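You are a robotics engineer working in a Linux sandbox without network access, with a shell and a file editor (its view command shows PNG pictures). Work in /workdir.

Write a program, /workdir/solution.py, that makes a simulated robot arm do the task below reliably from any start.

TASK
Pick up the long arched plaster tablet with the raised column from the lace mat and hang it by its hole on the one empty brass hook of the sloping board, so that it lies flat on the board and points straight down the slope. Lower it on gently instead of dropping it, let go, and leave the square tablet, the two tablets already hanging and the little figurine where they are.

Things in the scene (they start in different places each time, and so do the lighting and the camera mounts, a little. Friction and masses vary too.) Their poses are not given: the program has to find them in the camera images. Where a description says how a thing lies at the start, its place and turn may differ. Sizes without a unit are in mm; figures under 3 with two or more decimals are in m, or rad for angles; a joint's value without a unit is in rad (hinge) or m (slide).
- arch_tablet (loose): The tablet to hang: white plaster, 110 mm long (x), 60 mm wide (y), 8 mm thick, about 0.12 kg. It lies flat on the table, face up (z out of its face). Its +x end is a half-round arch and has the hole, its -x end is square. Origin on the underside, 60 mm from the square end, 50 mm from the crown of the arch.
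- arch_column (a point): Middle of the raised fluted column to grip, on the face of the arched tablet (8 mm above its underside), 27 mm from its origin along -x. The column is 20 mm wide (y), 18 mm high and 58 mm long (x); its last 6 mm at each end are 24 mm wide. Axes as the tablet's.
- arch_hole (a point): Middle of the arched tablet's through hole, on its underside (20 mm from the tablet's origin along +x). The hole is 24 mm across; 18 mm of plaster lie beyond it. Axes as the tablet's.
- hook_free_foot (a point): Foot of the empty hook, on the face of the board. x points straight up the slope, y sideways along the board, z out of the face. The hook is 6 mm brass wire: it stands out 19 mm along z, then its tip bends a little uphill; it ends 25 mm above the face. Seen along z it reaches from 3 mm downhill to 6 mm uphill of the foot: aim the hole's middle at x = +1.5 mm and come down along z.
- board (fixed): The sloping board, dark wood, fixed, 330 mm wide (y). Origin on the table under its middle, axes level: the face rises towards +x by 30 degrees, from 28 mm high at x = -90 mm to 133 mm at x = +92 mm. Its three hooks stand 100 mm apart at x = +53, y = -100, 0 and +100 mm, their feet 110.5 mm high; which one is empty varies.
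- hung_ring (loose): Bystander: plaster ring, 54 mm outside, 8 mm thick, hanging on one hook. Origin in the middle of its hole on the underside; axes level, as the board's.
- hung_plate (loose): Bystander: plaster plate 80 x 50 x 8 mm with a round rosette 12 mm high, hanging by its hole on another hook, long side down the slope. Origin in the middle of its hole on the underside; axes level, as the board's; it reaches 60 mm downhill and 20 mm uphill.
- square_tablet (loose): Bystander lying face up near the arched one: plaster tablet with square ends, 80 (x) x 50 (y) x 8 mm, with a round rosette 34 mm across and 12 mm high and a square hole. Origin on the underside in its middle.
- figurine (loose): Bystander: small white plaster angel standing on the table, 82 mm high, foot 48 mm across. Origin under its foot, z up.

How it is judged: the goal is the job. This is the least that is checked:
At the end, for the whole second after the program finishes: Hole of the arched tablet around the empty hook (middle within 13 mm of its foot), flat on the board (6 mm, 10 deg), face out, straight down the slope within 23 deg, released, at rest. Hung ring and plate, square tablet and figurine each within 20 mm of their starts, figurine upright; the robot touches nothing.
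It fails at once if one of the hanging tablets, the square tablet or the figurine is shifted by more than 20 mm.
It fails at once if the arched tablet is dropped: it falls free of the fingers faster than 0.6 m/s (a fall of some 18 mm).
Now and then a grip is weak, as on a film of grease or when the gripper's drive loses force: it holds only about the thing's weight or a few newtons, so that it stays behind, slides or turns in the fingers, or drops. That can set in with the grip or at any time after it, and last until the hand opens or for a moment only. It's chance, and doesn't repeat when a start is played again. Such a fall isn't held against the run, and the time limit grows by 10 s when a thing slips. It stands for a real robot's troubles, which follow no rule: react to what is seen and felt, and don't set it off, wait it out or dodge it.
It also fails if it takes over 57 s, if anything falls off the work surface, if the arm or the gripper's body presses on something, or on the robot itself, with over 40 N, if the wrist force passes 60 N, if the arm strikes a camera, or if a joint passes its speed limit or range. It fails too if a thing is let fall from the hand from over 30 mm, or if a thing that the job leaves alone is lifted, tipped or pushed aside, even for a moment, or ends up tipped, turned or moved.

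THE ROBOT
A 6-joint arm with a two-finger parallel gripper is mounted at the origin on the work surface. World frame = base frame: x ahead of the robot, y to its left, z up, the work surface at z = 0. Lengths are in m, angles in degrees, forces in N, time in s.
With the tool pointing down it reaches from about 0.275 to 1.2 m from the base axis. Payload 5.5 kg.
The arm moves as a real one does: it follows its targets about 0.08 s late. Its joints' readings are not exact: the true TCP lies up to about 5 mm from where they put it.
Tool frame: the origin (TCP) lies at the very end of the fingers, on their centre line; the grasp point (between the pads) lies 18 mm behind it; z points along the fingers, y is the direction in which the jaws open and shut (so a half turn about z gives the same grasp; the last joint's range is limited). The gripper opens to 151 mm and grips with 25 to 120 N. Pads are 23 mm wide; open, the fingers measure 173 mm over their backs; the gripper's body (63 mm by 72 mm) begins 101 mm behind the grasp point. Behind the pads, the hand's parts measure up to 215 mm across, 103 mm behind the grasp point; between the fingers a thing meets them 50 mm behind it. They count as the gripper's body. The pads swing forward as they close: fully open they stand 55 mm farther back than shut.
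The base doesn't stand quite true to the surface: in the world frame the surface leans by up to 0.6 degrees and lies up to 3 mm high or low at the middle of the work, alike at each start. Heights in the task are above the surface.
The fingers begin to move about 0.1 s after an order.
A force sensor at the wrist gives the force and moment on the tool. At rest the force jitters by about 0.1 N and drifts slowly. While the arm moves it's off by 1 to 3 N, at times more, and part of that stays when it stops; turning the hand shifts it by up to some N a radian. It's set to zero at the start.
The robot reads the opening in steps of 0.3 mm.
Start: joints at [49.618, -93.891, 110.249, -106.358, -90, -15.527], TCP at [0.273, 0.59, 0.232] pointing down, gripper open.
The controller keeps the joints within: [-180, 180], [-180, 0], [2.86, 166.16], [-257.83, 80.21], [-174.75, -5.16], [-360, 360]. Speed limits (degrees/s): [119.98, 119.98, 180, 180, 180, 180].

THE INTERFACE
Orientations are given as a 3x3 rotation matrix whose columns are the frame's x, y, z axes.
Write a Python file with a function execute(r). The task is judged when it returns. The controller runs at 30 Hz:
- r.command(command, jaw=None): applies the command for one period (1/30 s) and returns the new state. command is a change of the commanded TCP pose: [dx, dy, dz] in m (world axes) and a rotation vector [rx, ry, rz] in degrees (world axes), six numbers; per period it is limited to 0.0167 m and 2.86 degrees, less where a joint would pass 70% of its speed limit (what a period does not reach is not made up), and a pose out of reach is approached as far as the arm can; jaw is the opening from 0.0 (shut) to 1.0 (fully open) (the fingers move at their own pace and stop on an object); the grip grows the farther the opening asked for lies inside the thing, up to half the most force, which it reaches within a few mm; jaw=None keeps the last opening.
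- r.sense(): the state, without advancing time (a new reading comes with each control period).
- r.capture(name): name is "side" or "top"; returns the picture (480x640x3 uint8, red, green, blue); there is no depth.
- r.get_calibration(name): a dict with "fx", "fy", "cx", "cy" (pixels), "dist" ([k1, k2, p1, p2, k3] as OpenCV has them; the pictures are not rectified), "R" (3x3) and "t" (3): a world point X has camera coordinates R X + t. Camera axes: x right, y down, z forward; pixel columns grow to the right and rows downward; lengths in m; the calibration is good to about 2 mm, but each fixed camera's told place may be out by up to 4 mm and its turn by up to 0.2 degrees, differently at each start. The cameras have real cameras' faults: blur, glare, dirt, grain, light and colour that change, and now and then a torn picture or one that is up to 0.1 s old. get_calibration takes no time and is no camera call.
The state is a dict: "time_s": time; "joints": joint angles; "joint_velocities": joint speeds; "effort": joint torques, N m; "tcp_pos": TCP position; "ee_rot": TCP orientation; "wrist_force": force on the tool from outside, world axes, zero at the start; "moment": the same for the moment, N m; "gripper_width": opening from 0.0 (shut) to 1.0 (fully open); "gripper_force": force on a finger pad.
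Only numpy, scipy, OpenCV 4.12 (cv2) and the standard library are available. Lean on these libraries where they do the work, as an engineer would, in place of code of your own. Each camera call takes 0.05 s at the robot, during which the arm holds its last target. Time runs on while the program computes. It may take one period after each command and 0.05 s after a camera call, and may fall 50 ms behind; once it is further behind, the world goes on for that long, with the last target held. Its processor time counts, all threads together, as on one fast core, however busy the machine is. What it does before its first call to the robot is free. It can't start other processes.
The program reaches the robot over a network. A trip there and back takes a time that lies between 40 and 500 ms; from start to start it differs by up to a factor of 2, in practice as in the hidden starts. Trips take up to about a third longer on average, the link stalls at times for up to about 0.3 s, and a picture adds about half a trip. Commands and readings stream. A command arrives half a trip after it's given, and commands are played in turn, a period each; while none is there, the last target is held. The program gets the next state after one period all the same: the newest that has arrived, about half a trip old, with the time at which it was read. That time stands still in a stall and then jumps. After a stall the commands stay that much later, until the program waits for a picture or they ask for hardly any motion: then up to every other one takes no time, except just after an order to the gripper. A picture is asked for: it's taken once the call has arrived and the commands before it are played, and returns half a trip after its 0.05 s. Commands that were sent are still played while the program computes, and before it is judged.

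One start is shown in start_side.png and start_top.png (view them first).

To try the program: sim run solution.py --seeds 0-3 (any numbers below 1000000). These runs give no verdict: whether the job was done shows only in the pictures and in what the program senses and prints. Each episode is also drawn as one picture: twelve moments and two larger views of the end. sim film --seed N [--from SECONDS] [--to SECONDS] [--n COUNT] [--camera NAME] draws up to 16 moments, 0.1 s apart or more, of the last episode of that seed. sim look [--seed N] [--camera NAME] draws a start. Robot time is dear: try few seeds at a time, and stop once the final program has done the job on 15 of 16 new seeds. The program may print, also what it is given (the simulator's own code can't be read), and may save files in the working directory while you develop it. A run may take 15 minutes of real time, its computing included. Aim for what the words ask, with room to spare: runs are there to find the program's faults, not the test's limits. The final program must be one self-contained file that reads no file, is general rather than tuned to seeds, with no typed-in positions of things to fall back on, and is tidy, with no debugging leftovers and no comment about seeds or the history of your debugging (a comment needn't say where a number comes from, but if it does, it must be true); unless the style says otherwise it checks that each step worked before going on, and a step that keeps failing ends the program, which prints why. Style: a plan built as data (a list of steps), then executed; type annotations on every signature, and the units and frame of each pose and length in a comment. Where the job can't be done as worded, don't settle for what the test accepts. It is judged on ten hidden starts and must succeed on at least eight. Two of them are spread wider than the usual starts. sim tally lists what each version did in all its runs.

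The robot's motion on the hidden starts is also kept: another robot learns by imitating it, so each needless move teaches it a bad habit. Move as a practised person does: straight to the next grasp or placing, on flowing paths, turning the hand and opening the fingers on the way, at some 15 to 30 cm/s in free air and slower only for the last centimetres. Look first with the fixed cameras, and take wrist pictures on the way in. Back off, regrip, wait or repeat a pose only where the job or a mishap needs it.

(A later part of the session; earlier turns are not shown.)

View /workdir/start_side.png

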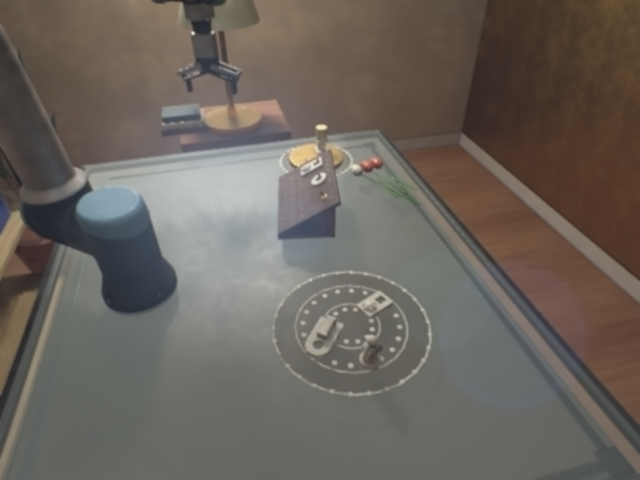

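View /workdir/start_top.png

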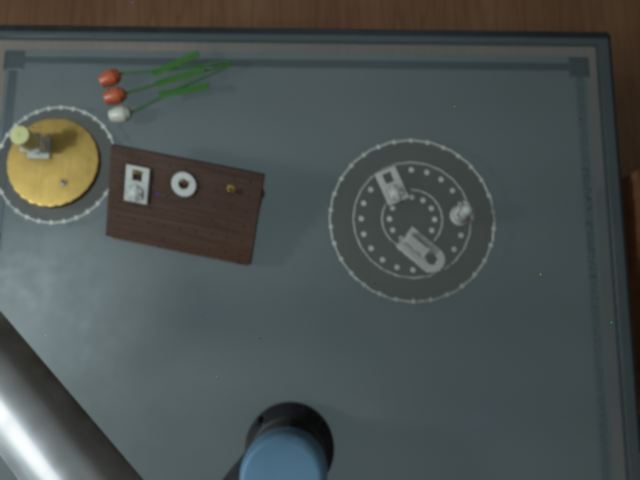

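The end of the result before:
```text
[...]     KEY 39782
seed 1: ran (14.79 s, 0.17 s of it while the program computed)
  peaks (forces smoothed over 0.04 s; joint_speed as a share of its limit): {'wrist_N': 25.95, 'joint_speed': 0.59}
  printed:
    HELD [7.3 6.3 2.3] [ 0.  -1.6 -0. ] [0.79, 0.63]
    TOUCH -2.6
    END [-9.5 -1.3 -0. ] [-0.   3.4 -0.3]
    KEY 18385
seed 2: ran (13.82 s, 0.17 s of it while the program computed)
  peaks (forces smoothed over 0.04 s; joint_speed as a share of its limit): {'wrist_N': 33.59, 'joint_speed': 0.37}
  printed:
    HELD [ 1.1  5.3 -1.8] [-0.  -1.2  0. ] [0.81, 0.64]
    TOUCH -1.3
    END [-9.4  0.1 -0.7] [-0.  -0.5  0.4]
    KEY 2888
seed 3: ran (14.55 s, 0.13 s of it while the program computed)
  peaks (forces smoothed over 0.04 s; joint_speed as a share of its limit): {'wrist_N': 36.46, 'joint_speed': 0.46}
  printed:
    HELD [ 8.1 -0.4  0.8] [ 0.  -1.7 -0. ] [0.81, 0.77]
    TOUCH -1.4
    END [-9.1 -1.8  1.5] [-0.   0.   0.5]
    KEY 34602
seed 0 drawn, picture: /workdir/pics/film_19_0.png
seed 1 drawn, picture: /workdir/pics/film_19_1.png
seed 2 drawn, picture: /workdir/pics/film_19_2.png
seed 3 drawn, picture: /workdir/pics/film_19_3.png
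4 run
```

```bash
cd /workdir; cat > an.py <<'E'
import pickle,sys,numpy as np
np.set_printoptions(precision=1,suppress=True,linewidth=200)
for k in sys.argv[1:]:
    d=pickle.load(open(f'runs/{k}.pkl','rb')); L=d['log']; M={m[0]:m for m in d['marks']}
    print(k,[(m[0],m[1],m[2]) for m in d['marks']])
    cmd=np.cumsum([l[0][:3] for l in L],0); i0=M['lower'][1]
    z=-L[-1][2]['ee_rot'][:,2]; y=np.cross(z,[1,0,0]);y/=np.linalg.norm(y); R=np.c_[np.cross(y,z),y,z]
    for i in list(range(M['grip'][1]+6,M['carry'][1]+8,2)):
        s=L[i][2]; print(i,'%.2f'%s['time_s'],s['wrist_force'],'%.1f %.1f'%(s['gripper_width']*151,s['gripper_force']))
    for i in list(range(i0,M['release'][1]-6,4))+list(range(M['release'][1]-6,M['withdraw'][1]+1)):
        s=L[i][2]
        print(i,'%.2f'%s['time_s'],(cmd[i]-cmd[i0-1])@R*1e3,(s['tcp_pos']-L[i0][2]['tcp_pos'])@R*1e3,s['wrist_force']@R,'%.1f %.1f'%(s['gripper_width']*151,s['gripper_force']))
E
python3 an.py 39782 18385 2888 34602
```

```text
39782 [('survey', 0, 0.0), ('reach', 0, 0.8583), ('grip', 132, 5.2583), ('carry', 152, 5.9333), ('aim', 241, 8.8917), ('lower', 246, 9.9333), ('release', 314, 12.1667), ('withdraw', 327, 12.625), ('inspect', 345, 13.225)]
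138 5.49 [-1.  -0.4 -0.1] 48.0 0.0
140 5.54 [-1.  -0.3 -0. ] 48.0 0.0
142 5.63 [-1.3 -0.1 -0.4] 48.0 0.0
144 5.68 [-0.9 -0.2 -0.1] 41.8 0.0
146 5.76 [-1.  -0.3 -0.1] 29.6 0.0
148 5.83 [1.  1.  0.3] 20.7 0.9
150 5.90 [-1.6  0.4  7.6] 17.6 32.4
152 5.97 [-2.2  1.2 13.3] 15.3 61.3
154 6.02 [-2.2  1.2 12.2] 15.3 61.2
156 6.09 [-2.1  1.  12.1] 15.3 61.2
158 6.16 [-2.1  1.1 12.2] 15.3 61.2
246 9.95 [-0.3 -0.  -0.4] [0. 0. 0.] [ 0.2 -0.8 -1.2] 14.3 64.7
250 10.09 [-5.4 -0.9 -7.5] [-0.  0. -0.] [ 0.1 -0.9 -1.1] 14.3 64.7
254 10.23 [ -8.8  -1.3 -17.2] [-0.  -0.  -0.1] [ 0.3 -0.7 -0.6] 14.3 64.7
258 10.33 [ -9.6  -1.3 -22.8] [-1.6 -0.4 -2.8] [ 1.4 -1.  -0.9] 18.2 24.1
262 10.47 [-10.   -1.2 -28.1] [ -7.   -1.1 -12.1] [-0.  -0.7 -1.3] 18.2 22.6
266 10.62 [-10.6  -1.1 -33.4] [ -9.6  -1.2 -20.7] [ 0.2 -1.  -1.4] 18.2 22.7
270 10.75 [-11.5  -0.8 -38.6] [ -9.9  -1.2 -24.8] [-0.1 -1.1 -0.7] 18.2 22.7
274 10.88 [-13.7  -0.3 -43.4] [-10.3  -1.1 -30. ] [ 0.2 -0.8 -0.9] 18.2 22.7
278 11.03 [-15.1   0.  -45. ] [-10.9  -1.  -35.5] [ 0.2 -1.  -1.2] 18.2 22.7
282 11.14 [-16.4   0.3 -46.5] [-12.   -0.7 -40. ] [-0.2 -1.  -0.9] 18.2 22.7
286 11.30 [-16.6   0.4 -46.7] [-14.5  -0.2 -44.2] [-0.3 -1.  -1.2] 18.2 22.7
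290 11.43 [-16.6   0.4 -47. ] [-15.7   0.2 -45.7] [-0.2 -1.  -1.6] 18.2 22.7
294 11.56 [-16.7   0.4 -47.7] [-16.6   0.4 -46.7] [-0.2 -0.8 -1.2] 18.2 22.7
298 11.70 [-16.7   0.4 -48.4] [-16.6   0.3 -46.9] [-0.1 -0.8 -1.3] 18.2 22.7
302 11.83 [-16.7   0.4 -49. ] [-16.6   0.3 -47.5] [-0.  -0.8 -1.5] 18.2 22.7
306 11.97 [-16.8   0.4 -49.7] [-16.7   0.4 -48. ] [ 0.1 -0.6 -1.5] 18.2 22.7
308 12.02 [-16.8   0.4 -50. ] [-16.7   0.4 -48.3] [ 0.1 -0.8 -1.6] 18.2 22.7
309 12.05 [-16.8   0.4 -50.2] [-16.7   0.4 -48.5] [-0.1 -0.7 -1.5] 18.2 22.7
310 12.10 [-16.8   0.4 -50.4] [-16.7   0.4 -48.7] [ 0.2 -0.8 -0.5] 18.2 22.8
311 12.13 [-16.8   0.4 -50.5] [-16.7   0.4 -48.8] [ 0.2 -0.6  0.6] 18.2 22.9
312 12.13 [-16.9   0.4 -50.7] [-16.7   0.4 -48.8] [ 0.2 -0.6  0.6] 18.2 22.9
313 12.17 [-16.9   0.4 -50.9] [-16.6   0.4 -49. ] [ 0.2 -0.5  2. ] 18.2 23.0
314 12.21 [-16.9   0.4 -50.9] [-16.5   0.4 -49.2] [-0.4 -0.1  5.3] 18.2 23.4
315 12.24 [-16.9   0.4 -50.9] [-16.5   0.4 -49.3] [-1.2  0.4  9. ] 18.2 23.8
316 12.30 [-16.9   0.4 -50.9] [-16.5   0.5 -49.4] [-5.6  0.1 24.9] 18.2 25.6
317 12.33 [-16.9   0.4 -50.9] [-16.5   0.5 -49.5] [-8.5 -0.7 35.9] 18.2 26.7
318 12.37 [-16.9   0.4 -50.9] [-16.4   0.5 -49.6] [-9.9 -0.9 40.5] 18.2 27.3
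319 12.39 [-16.9   0.4 -50.9] [-16.4   0.5 -49.6] [-12.   -1.2  47.9] 18.2 28.1
320 12.43 [-16.9   0.4 -50.9] [-16.4   0.5 -49.7] [-13.3  -1.2  52.1] 18.2 28.6
321 12.44 [-16.9   0.4 -50.9] [-16.4   0.5 -49.7] [-12.7  -2.8  51.7] 18.2 28.5
322 12.47 [-16.9   0.4 -50.9] [-16.3   0.5 -49.8] [-13.2  -3.1  53.6] 18.2 28.7
323 12.53 [-16.9   0.4 -50.9] [-16.3   0.5 -49.9] [-14.5  -1.9  58.3] 18.2 29.4
324 12.57 [-16.9   0.4 -50.9] [-16.3   0.5 -49.9] [-8.3 -1.4 37.5] 18.9 20.0
325 12.60 [-16.9   0.4 -50.9] [-16.4   0.5 -50.2] [ 1.  -1.  -0.3] 23.3 0.0
326 12.62 [-16.9   0.4 -50.9] [-16.4   0.5 -50.4] [ 1.  -1.  -0.2] 27.2 0.0
327 12.66 [-16.8   0.4 -50.4] [-16.5   0.5 -50.5] [ 1.3 -0.8  0.1] 32.7 0.0
18385 [('survey', 0, 0.0), ('reach', 0, 0.6083), ('grip', 132, 5.0), ('carry', 149, 5.575), ('aim', 238, 8.5417), ('lower', 243, 9.2167), ('release', 325, 11.9667), ('withdraw', 335, 12.3), ('inspect', 353, 12.9)]
138 5.24 [ 0.2  1.6 -0.8] 48.0 0.0
140 5.30 [ 0.3  1.2 -0.2] 46.4 0.0
142 5.35 [ 0.3  1.2 -0.1] 38.9 0.0
144 5.42 [0.2 0.7 0.3] 28.3 0.0
146 5.51 [-0.3  1.5  7.3] 19.2 15.8
148 5.58 [-0.2  1.9 11.4] 16.6 47.4
150 5.65 [-0.9  2.2 11.8] 15.3 60.8
152 5.70 [-0.8  2.2 11.9] 15.3 60.8
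154 5.78 [-0.1  1.5  9.6] 15.3 60.6
156 5.83 [ 0.   1.2 -2. ] 15.3 60.6
243 9.24 [-0.1 -0.2 -0.4] [0. 0. 0.] [-1.6  0.  -0.8] 15.3 60.7
247 9.40 [-2.6 -3.9 -7.9] [ 0. -0. -0.] [-1.5 -0.  -0.7] 15.3 60.7
251 9.53 [ -4.3  -6.7 -17.8] [-0.5 -1.1 -2.2] [-1.5  0.3  0.3] 18.9 17.7
255 9.67 [ -4.6  -7.3 -24.3] [ -3.3  -5.1 -11.3] [-1.3 -0.6 -0.8] 19.2 15.2
259 9.80 [ -4.5  -7.4 -29.6] [ -4.5  -7.  -20.1] [-1.3 -0.6 -0.6] 19.2 15.2
263 9.93 [ -4.5  -7.4 -34.9] [ -4.5  -7.4 -25.9] [-1.3 -0.  -1. ] 19.2 15.2
267 10.06 [ -4.8  -7.4 -40.1] [ -4.4  -7.4 -30.8] [-1.  -0.  -0.8] 19.2 15.2
271 10.20 [ -6.   -7.7 -45.2] [ -4.5  -7.4 -36.4] [-0.8 -0.1 -0.6] 19.2 15.2
275 10.33 [ -7.8  -8.  -47.8] [ -5.1  -7.5 -41.6] [-1.1 -0.4 -1. ] 19.2 15.2
279 10.47 [ -8.9  -8.3 -49.4] [ -6.8  -7.8 -46.2] [-1.3 -0.2 -1.3] 19.2 15.2
283 10.60 [ -9.3  -8.4 -50. ] [ -8.1  -8.1 -48.3] [-1.  -0.1 -1. ] 19.2 15.2
287 10.73 [ -9.3  -8.4 -50.6] [ -9.1  -8.3 -49.7] [-1.5 -0.3 -1.1] 19.2 15.2
291 10.85 [ -9.3  -8.4 -51.3] [ -9.4  -8.3 -50.1] [-1.3 -0.  -0.7] 19.2 15.2
295 11.00 [ -9.3  -8.4 -52. ] [ -9.3  -8.3 -50.8] [-1.2 -0.4 -0.9] 19.2 15.2
299 11.13 [ -9.3  -8.3 -52.6] [ -9.3  -8.3 -51.5] [-1.2 -0.1 -0.8] 19.2 15.2
303 11.25 [ -9.2  -8.3 -53.3] [ -9.3  -8.3 -52.1] [-1.2 -0.2 -0.9] 19.2 15.2
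307 11.39 [ -9.2  -8.3 -54. ] [ -9.2  -8.3 -52.8] [-1.1 -0.3 -1.1] 19.2 15.2
311 11.53 [ -9.2  -8.3 -54.6] [ -9.2  -8.3 -53.5] [-1.1 -0.5 -0.9] 19.2 15.2
315 11.67 [ -9.2  -8.3 -55.3] [ -9.2  -8.3 -54.1] [-1.5 -0.5 -0.7] 19.2 15.2
319 11.79 [ -9.2  -8.3 -56. ] [ -9.2  -8.3 -54.8] [-1.5 -0.3 -0.5] 19.2 15.3
320 11.82 [ -9.2  -8.3 -56.1] [ -9.2  -8.3 -54.9] [-1.5 -0.3 -0.3] 19.2 15.3
321 11.87 [ -9.2  -8.3 -56.3] [ -9.2  -8.3 -55.1] [-1.6 -0.3 -0.1] 19.2 15.3
322 11.89 [ -9.1  -8.3 -56.5] [ -9.1  -8.3 -55.3] [-1.4 -0.3 -0.1] 19.2 15.3
323 11.93 [ -9.1  -8.3 -56.6] [ -9.1  -8.3 -55.4] [-1.5 -0.3  0.1] 19.2 15.3
324 11.97 [ -9.1  -8.3 -56.8] [ -9.1  -8.3 -55.6] [-2.4 -0.2  7. ] 19.2 15.8
325 12.00 [ -9.1  -8.3 -56.8] [ -8.9  -8.3 -55.7] [-4.4 -0.5 13.1] 19.2 16.0
326 12.03 [ -9.1  -8.3 -56.8] [ -8.8  -8.3 -55.7] [-4.7  0.5 17.2] 19.2 16.1
327 12.07 [ -9.1  -8.3 -56.8] [ -8.6  -8.2 -55.8] [-7.6  0.3 25.4] 19.2 16.6
328 12.10 [ -9.1  -8.3 -56.8] [ -8.4  -8.2 -55.9] [-7.8  0.9 27.1] 19.2 16.4
329 12.13 [ -9.1  -8.3 -56.8] [ -8.3  -8.2 -56. ] [-7.4  0.8 27.1] 19.2 16.0
330 12.17 [ -9.1  -8.3 -56.8] [ -8.2  -8.2 -56.1] [-5.6  1.2 24.5] 19.2 15.4
331 12.19 [ -9.1  -8.3 -56.8] [ -8.1  -8.2 -56.1] [-6.4  1.1 26.5] 19.2 15.6
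332 12.23 [ -9.1  -8.3 -56.8] [ -8.1  -8.2 -56.2] [-0.9  1.5  8.3] 19.7 6.4
333 12.27 [ -9.1  -8.3 -56.8] [ -8.4  -8.2 -56.4] [-1.  -0.1 -0. ] 24.4 0.0
334 12.30 [ -9.1  -8.3 -56.8] [ -8.7  -8.3 -56.5] [-0.8 -0.1  0.3] 29.6 0.0
335 12.32 [ -9.2  -8.3 -56.4] [ -8.8  -8.3 -56.6] [-0.9 -0.3  0.3] 32.2 0.0
2888 [('survey', 0, 0.0), ('reach', 0, 0.7333), ('grip', 114, 4.5), ('carry', 132, 5.125), ('aim', 199, 7.35), ('lower', 204, 8.1917), ('release', 280, 10.7333), ('withdraw', 293, 11.1667), ('inspect', 311, 11.7667)]
120 4.77 [-0.  -0.1 -0.7] 48.0 0.0
122 4.83 [-0.1 -0.1 -0.6] 48.0 0.0
124 4.89 [-0.1 -0.5 -0.2] 38.9 0.0
126 4.93 [-0.  -0.3 -0. ] 32.4 0.0
128 5.03 [0.6 2.  0.5] 20.5 0.3
130 5.09 [-1.1  0.6  8.3] 17.6 31.8
132 5.15 [-1.7  0.9 13.6] 15.3 60.9
134 5.23 [-2.1  1.2 13.8] 15.3 61.0
136 5.29 [-2.1  1.2 13.9] 15.3 61.0
138 5.36 [ 0.5 -0.2  8.3] 15.0 60.7
204 8.23 [-0.  -0.2 -0.4] [0. 0. 0.] [-1.1 -0.1 -1.2] 15.0 61.4
208 8.36 [-0.8 -3.6 -8.5] [0. 0. 0.] [-1.2 -0.2 -1.3] 15.0 61.4
212 8.49 [ -1.   -5.  -17.8] [-0.  -0.7 -1.6] [-0.9 -0.  -0.3] 17.6 32.3
216 8.62 [ -0.9  -5.2 -23.1] [ -0.8  -3.8 -10.2] [-1.2 -0.7 -1.4] 18.9 15.0
220 8.76 [ -0.9  -5.2 -28.4] [ -1.1  -5.  -18.5] [-1.  -0.1 -1.8] 18.9 15.0
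224 8.89 [ -1.   -5.2 -33.7] [ -0.9  -5.2 -24. ] [-0.8 -0.1 -1.1] 18.9 15.0
228 9.00 [ -1.8  -5.  -38.9] [ -0.8  -5.2 -28.3] [-1.1 -0.1 -1. ] 18.9 15.0
232 9.15 [ -3.6  -4.7 -43.2] [ -1.   -5.2 -33.9] [-0.8 -0.6 -1.5] 18.9 15.0
236 9.28 [ -4.8  -4.5 -44.8] [ -1.7  -5.  -38.8] [-0.7 -0.3 -1.7] 18.9 15.0
240 9.43 [ -5.8  -4.3 -46.1] [ -3.7  -4.7 -43. ] [-1.  -0.  -1.2] 18.9 15.0
244 9.56 [ -5.8  -4.3 -46.3] [ -4.8  -4.4 -44.7] [-0.9 -0.4 -1. ] 18.9 15.0
248 9.62 [ -5.8  -4.3 -47. ] [ -5.3  -4.4 -45.4] [-1.1 -0.2 -1.2] 18.9 15.0
252 9.82 [ -5.8  -4.3 -47.6] [ -5.9  -4.3 -46.3] [-0.9 -0.1 -1. ] 18.9 15.0
256 9.95 [ -5.8  -4.3 -48.3] [ -5.8  -4.3 -46.6] [-1.1 -0.1 -1.1] 18.9 15.0
260 10.10 [ -5.8  -4.3 -49. ] [ -5.8  -4.3 -47.4] [-1.1 -0.1 -1.2] 18.9 15.0
264 10.22 [ -5.8  -4.3 -49.6] [ -5.8  -4.3 -48. ] [-1.  -0.2 -1.3] 18.9 15.0
268 10.35 [ -5.8  -4.3 -50.3] [ -5.8  -4.3 -48.6] [-1.2 -0.2 -1.2] 18.9 15.0
272 10.49 [ -5.7  -4.3 -51. ] [ -5.8  -4.3 -49.3] [-1.3 -0.3 -1.3] 18.9 15.0
274 10.55 [ -5.7  -4.3 -51.3] [ -5.8  -4.3 -49.6] [-1.2 -0.  -0.8] 18.9 15.1
275 10.58 [ -5.7  -4.3 -51.5] [ -5.8  -4.3 -49.8] [-1.2 -0.4 -0.6] 18.9 15.1
276 10.63 [ -5.7  -4.3 -51.6] [ -5.7  -4.3 -50. ] [-1.8 -0.2 -0.1] 18.9 15.2
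277 10.65 [ -5.7  -4.3 -51.8] [ -5.7  -4.3 -50.1] [-1.5 -0.1  0.2] 18.9 15.2
278 10.69 [ -5.7  -4.3 -52. ] [ -5.7  -4.3 -50.3] [-1.3  0.   0.9] 18.9 15.2
279 10.73 [ -5.7  -4.3 -52.1] [ -5.7  -4.3 -50.5] [-1.9  0.1  1.4] 18.9 15.3
280 10.77 [ -5.7  -4.3 -52.1] [ -5.7  -4.3 -50.6] [-2.  -0.1  1.9] 18.9 15.4
281 10.78 [ -5.7  -4.3 -52.1] [ -5.7  -4.3 -50.7] [-2.1  0.2  2.3] 18.9 15.4
282 10.82 [ -5.7  -4.3 -52.1] [ -5.7  -4.3 -50.9] [-2.1 -0.2  3. ] 18.9 15.5
283 10.85 [ -5.7  -4.3 -52.1] [ -5.6  -4.3 -51. ] [-2.7  0.1  4.2] 18.9 15.6
284 10.88 [ -5.7  -4.3 -52.1] [ -5.6  -4.3 -51.1] [-2.9  0.1  5.2] 18.9 15.7
285 10.93 [ -5.7  -4.3 -52.1] [ -5.6  -4.3 -51.3] [-8.7 -0.4 22.6] 18.9 17.7
286 10.95 [ -5.7  -4.3 -52.1] [ -5.5  -4.2 -51.4] [-9.3 -0.3 25.2] 18.9 18.0
287 10.99 [ -5.7  -4.3 -52.1] [ -5.5  -4.2 -51.5] [-10.6  -0.5  29.3] 18.9 18.4
288 11.03 [ -5.7  -4.3 -52.1] [ -5.4  -4.2 -51.6] [-11.   -0.5  31.2] 18.9 18.6
289 11.07 [ -5.7  -4.3 -52.1] [ -5.4  -4.2 -51.6] [-11.1  -1.7  31.1] 18.9 18.7
290 11.09 [ -5.7  -4.3 -52.1] [ -5.4  -4.2 -51.6] [-4.  -0.7 12. ] 19.5 9.4
291 11.12 [ -5.7  -4.3 -52.1] [ -5.4  -4.3 -51.8] [-0.3 -0.3  0.3] 24.1 0.0
292 11.17 [ -5.7  -4.3 -52.1] [ -5.4  -4.3 -51.9] [-0.3 -0.4  0.2] 30.6 0.0
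293 11.19 [ -5.7  -4.3 -51.7] [ -5.4  -4.3 -51.9] [-0.2 -0.5  0.2] 34.8 0.0
34602 [('survey', 0, 0.0), ('reach', 0, 0.7333), ('grip', 126, 4.9333), ('carry', 145, 5.55), ('aim', 213, 7.8333), ('lower', 218, 8.7167), ('release', 297, 11.35), ('withdraw', 310, 11.7833), ('inspect', 328, 12.3667)]
132 5.17 [-0.  -0.1 -0.6] 48.0 0.0
134 5.22 [-0.3 -0.2 -1.1] 48.0 0.0
136 5.28 [-0.   0.1 -0.9] 45.4 0.0
138 5.37 [-0.   0.2 -0.4] 32.4 0.0
140 5.43 [-0.5  0.3  0.3] 22.0 0.3
142 5.49 [ 0.7 -0.3  1.7] 18.9 15.0
144 5.55 [0.1 0.1 7.5] 16.3 46.4
146 5.62 [-0.8  0.9  9.8] 15.0 61.4
148 5.69 [-0.9  0.9  9.6] 15.0 61.4
150 5.75 [-0.8  1.   9.8] 15.0 61.4
152 5.83 [0.9 0.  5.4] 15.0 60.9
218 8.75 [-0.2  0.  -0.4] [0. 0. 0.] [-0.8 -0.6 -1.6] 15.0 61.2
222 8.86 [-4.3  0.  -8.2] [-0. -0.  0.] [-0.9 -0.6 -1.6] 15.0 61.2
226 9.01 [ -6.4   0.  -18.4] [-0.1 -0.  -0.4] [-0.5 -0.6 -0.8] 15.0 61.2
230 9.11 [ -6.6   0.  -24. ] [-2.2 -0.1 -4.6] [-0.5 -0.2 -1.5] 18.9 16.0
234 9.28 [ -6.6   0.1 -29.3] [ -6.1   0.  -16.2] [-1.  -0.5 -1.7] 18.9 15.7
238 9.42 [ -6.6   0.  -34.6] [ -6.7   0.1 -22.9] [-1.1 -0.3 -1.2] 18.9 15.8
242 9.55 [ -7.1   0.  -39.9] [ -6.5   0.  -28.2] [-0.6 -0.6 -0.9] 18.9 15.8
246 9.68 [ -8.8  -0.  -44.8] [ -6.6   0.  -33.5] [-0.7 -0.5 -1.2] 18.9 15.8
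250 9.82 [-10.1  -0.1 -46.6] [ -7.    0.  -38.8] [-0.5 -0.3 -1.4] 18.9 15.8
254 9.94 [-11.3  -0.1 -48.2] [ -8.2  -0.  -43.5] [-0.5 -0.6 -1.3] 18.9 15.8
258 10.07 [-11.5  -0.2 -48.4] [ -9.9  -0.1 -46.2] [-0.7  0.  -1.5] 18.9 15.8
262 10.20 [-11.4  -0.2 -48.9] [-10.9  -0.1 -47.7] [-0.8 -0.5 -1.2] 18.9 15.8
266 10.34 [-11.4  -0.2 -49.6] [-11.5  -0.1 -48.4] [-1.  -0.5 -1.5] 18.9 15.8
270 10.47 [-11.4  -0.2 -50.3] [-11.4  -0.1 -48.7] [-1.  -0.4 -1.3] 18.9 15.8
274 10.61 [-11.4  -0.1 -50.9] [-11.4  -0.1 -49.4] [-0.8 -0.5 -1.4] 18.9 15.8
278 10.75 [-11.4  -0.1 -51.6] [-11.4  -0.1 -50.1] [-0.8 -0.4 -1.6] 18.9 15.8
282 10.88 [-11.3  -0.1 -52.3] [-11.4  -0.2 -50.7] [-1.  -0.5 -0.9] 18.9 15.8
286 11.02 [-11.3  -0.1 -52.9] [-11.3  -0.2 -51.4] [-1.  -0.3 -0.4] 18.9 15.8
290 11.08 [-11.3  -0.1 -53.6] [-11.3  -0.2 -51.8] [-1.1 -0.1 -0.4] 18.9 15.9
291 11.18 [-11.3  -0.1 -53.8] [-11.3  -0.2 -52.2] [-1.1  0.1  0.3] 18.9 15.9
292 11.22 [-11.3  -0.1 -53.9] [-11.3  -0.2 -52.4] [-1.4 -0.2  0.3] 18.9 15.9
293 11.25 [-11.3  -0.1 -54.1] [-11.2  -0.1 -52.6] [-0.8  0.2  0.4] 18.9 15.7
294 11.27 [-11.3  -0.1 -54.3] [-11.2  -0.1 -52.6] [-0.7  0.4  0.8] 18.9 15.5
295 11.28 [-11.3  -0.1 -54.4] [-11.2  -0.1 -52.7] [-1.1  0.1  0.9] 18.9 15.3
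296 11.35 [-11.3  -0.1 -54.6] [-11.1  -0.1 -52.9] [-1.7  1.   3.7] 18.9 15.6
297 11.38 [-11.3  -0.1 -54.6] [-11.1  -0.1 -53. ] [-5.3  1.7 14.5] 18.9 16.8
298 11.42 [-11.3  -0.1 -54.6] [-10.9  -0.2 -53.1] [-8.2  1.5 23.4] 18.9 17.8
299 11.45 [-11.3  -0.1 -54.6] [-10.8  -0.2 -53.1] [-11.    2.7  32. ] 18.9 18.8
300 11.48 [-11.3  -0.1 -54.6] [-10.6  -0.2 -53.2] [-11.3   3.   32.2] 18.9 18.8
301 11.52 [-11.3  -0.1 -54.6] [-10.5  -0.3 -53.3] [-11.4   2.1  33.3] 18.9 19.0
302 11.54 [-11.3  -0.1 -54.6] [-10.5  -0.3 -53.4] [-11.2   2.9  34.9] 18.9 19.2
303 11.57 [-11.3  -0.1 -54.6] [-10.4  -0.3 -53.5] [-11.3   3.   34. ] 18.9 19.1
304 11.58 [-11.3  -0.1 -54.6] [-10.4  -0.3 -53.6] [-11.1   3.2  35.5] 18.9 19.3
305 11.62 [-11.3  -0.1 -54.6] [-10.4  -0.3 -53.7] [-11.    3.8  35.5] 18.9 19.4
306 11.68 [-11.3  -0.1 -54.6] [-10.3  -0.3 -53.9] [-10.9   3.8  35.6] 18.9 19.5
307 11.72 [-11.3  -0.1 -54.6] [-10.2  -0.3 -53.9] [-2.5  1.9 12.1] 19.5 9.4
308 11.75 [-11.3  -0.1 -54.6] [-10.5  -0.2 -54.1] [-0.5 -0.2 -0.4] 24.1 0.0
309 11.78 [-11.3  -0.1 -54.6] [-10.8  -0.2 -54.3] [-0.8 -0.4 -0.2] 29.3 0.0
310 11.82 [-11.3  -0.1 -54.2] [-10.9  -0.2 -54.4] [-0.6 -0.4 -0.3] 34.8 0.0
```

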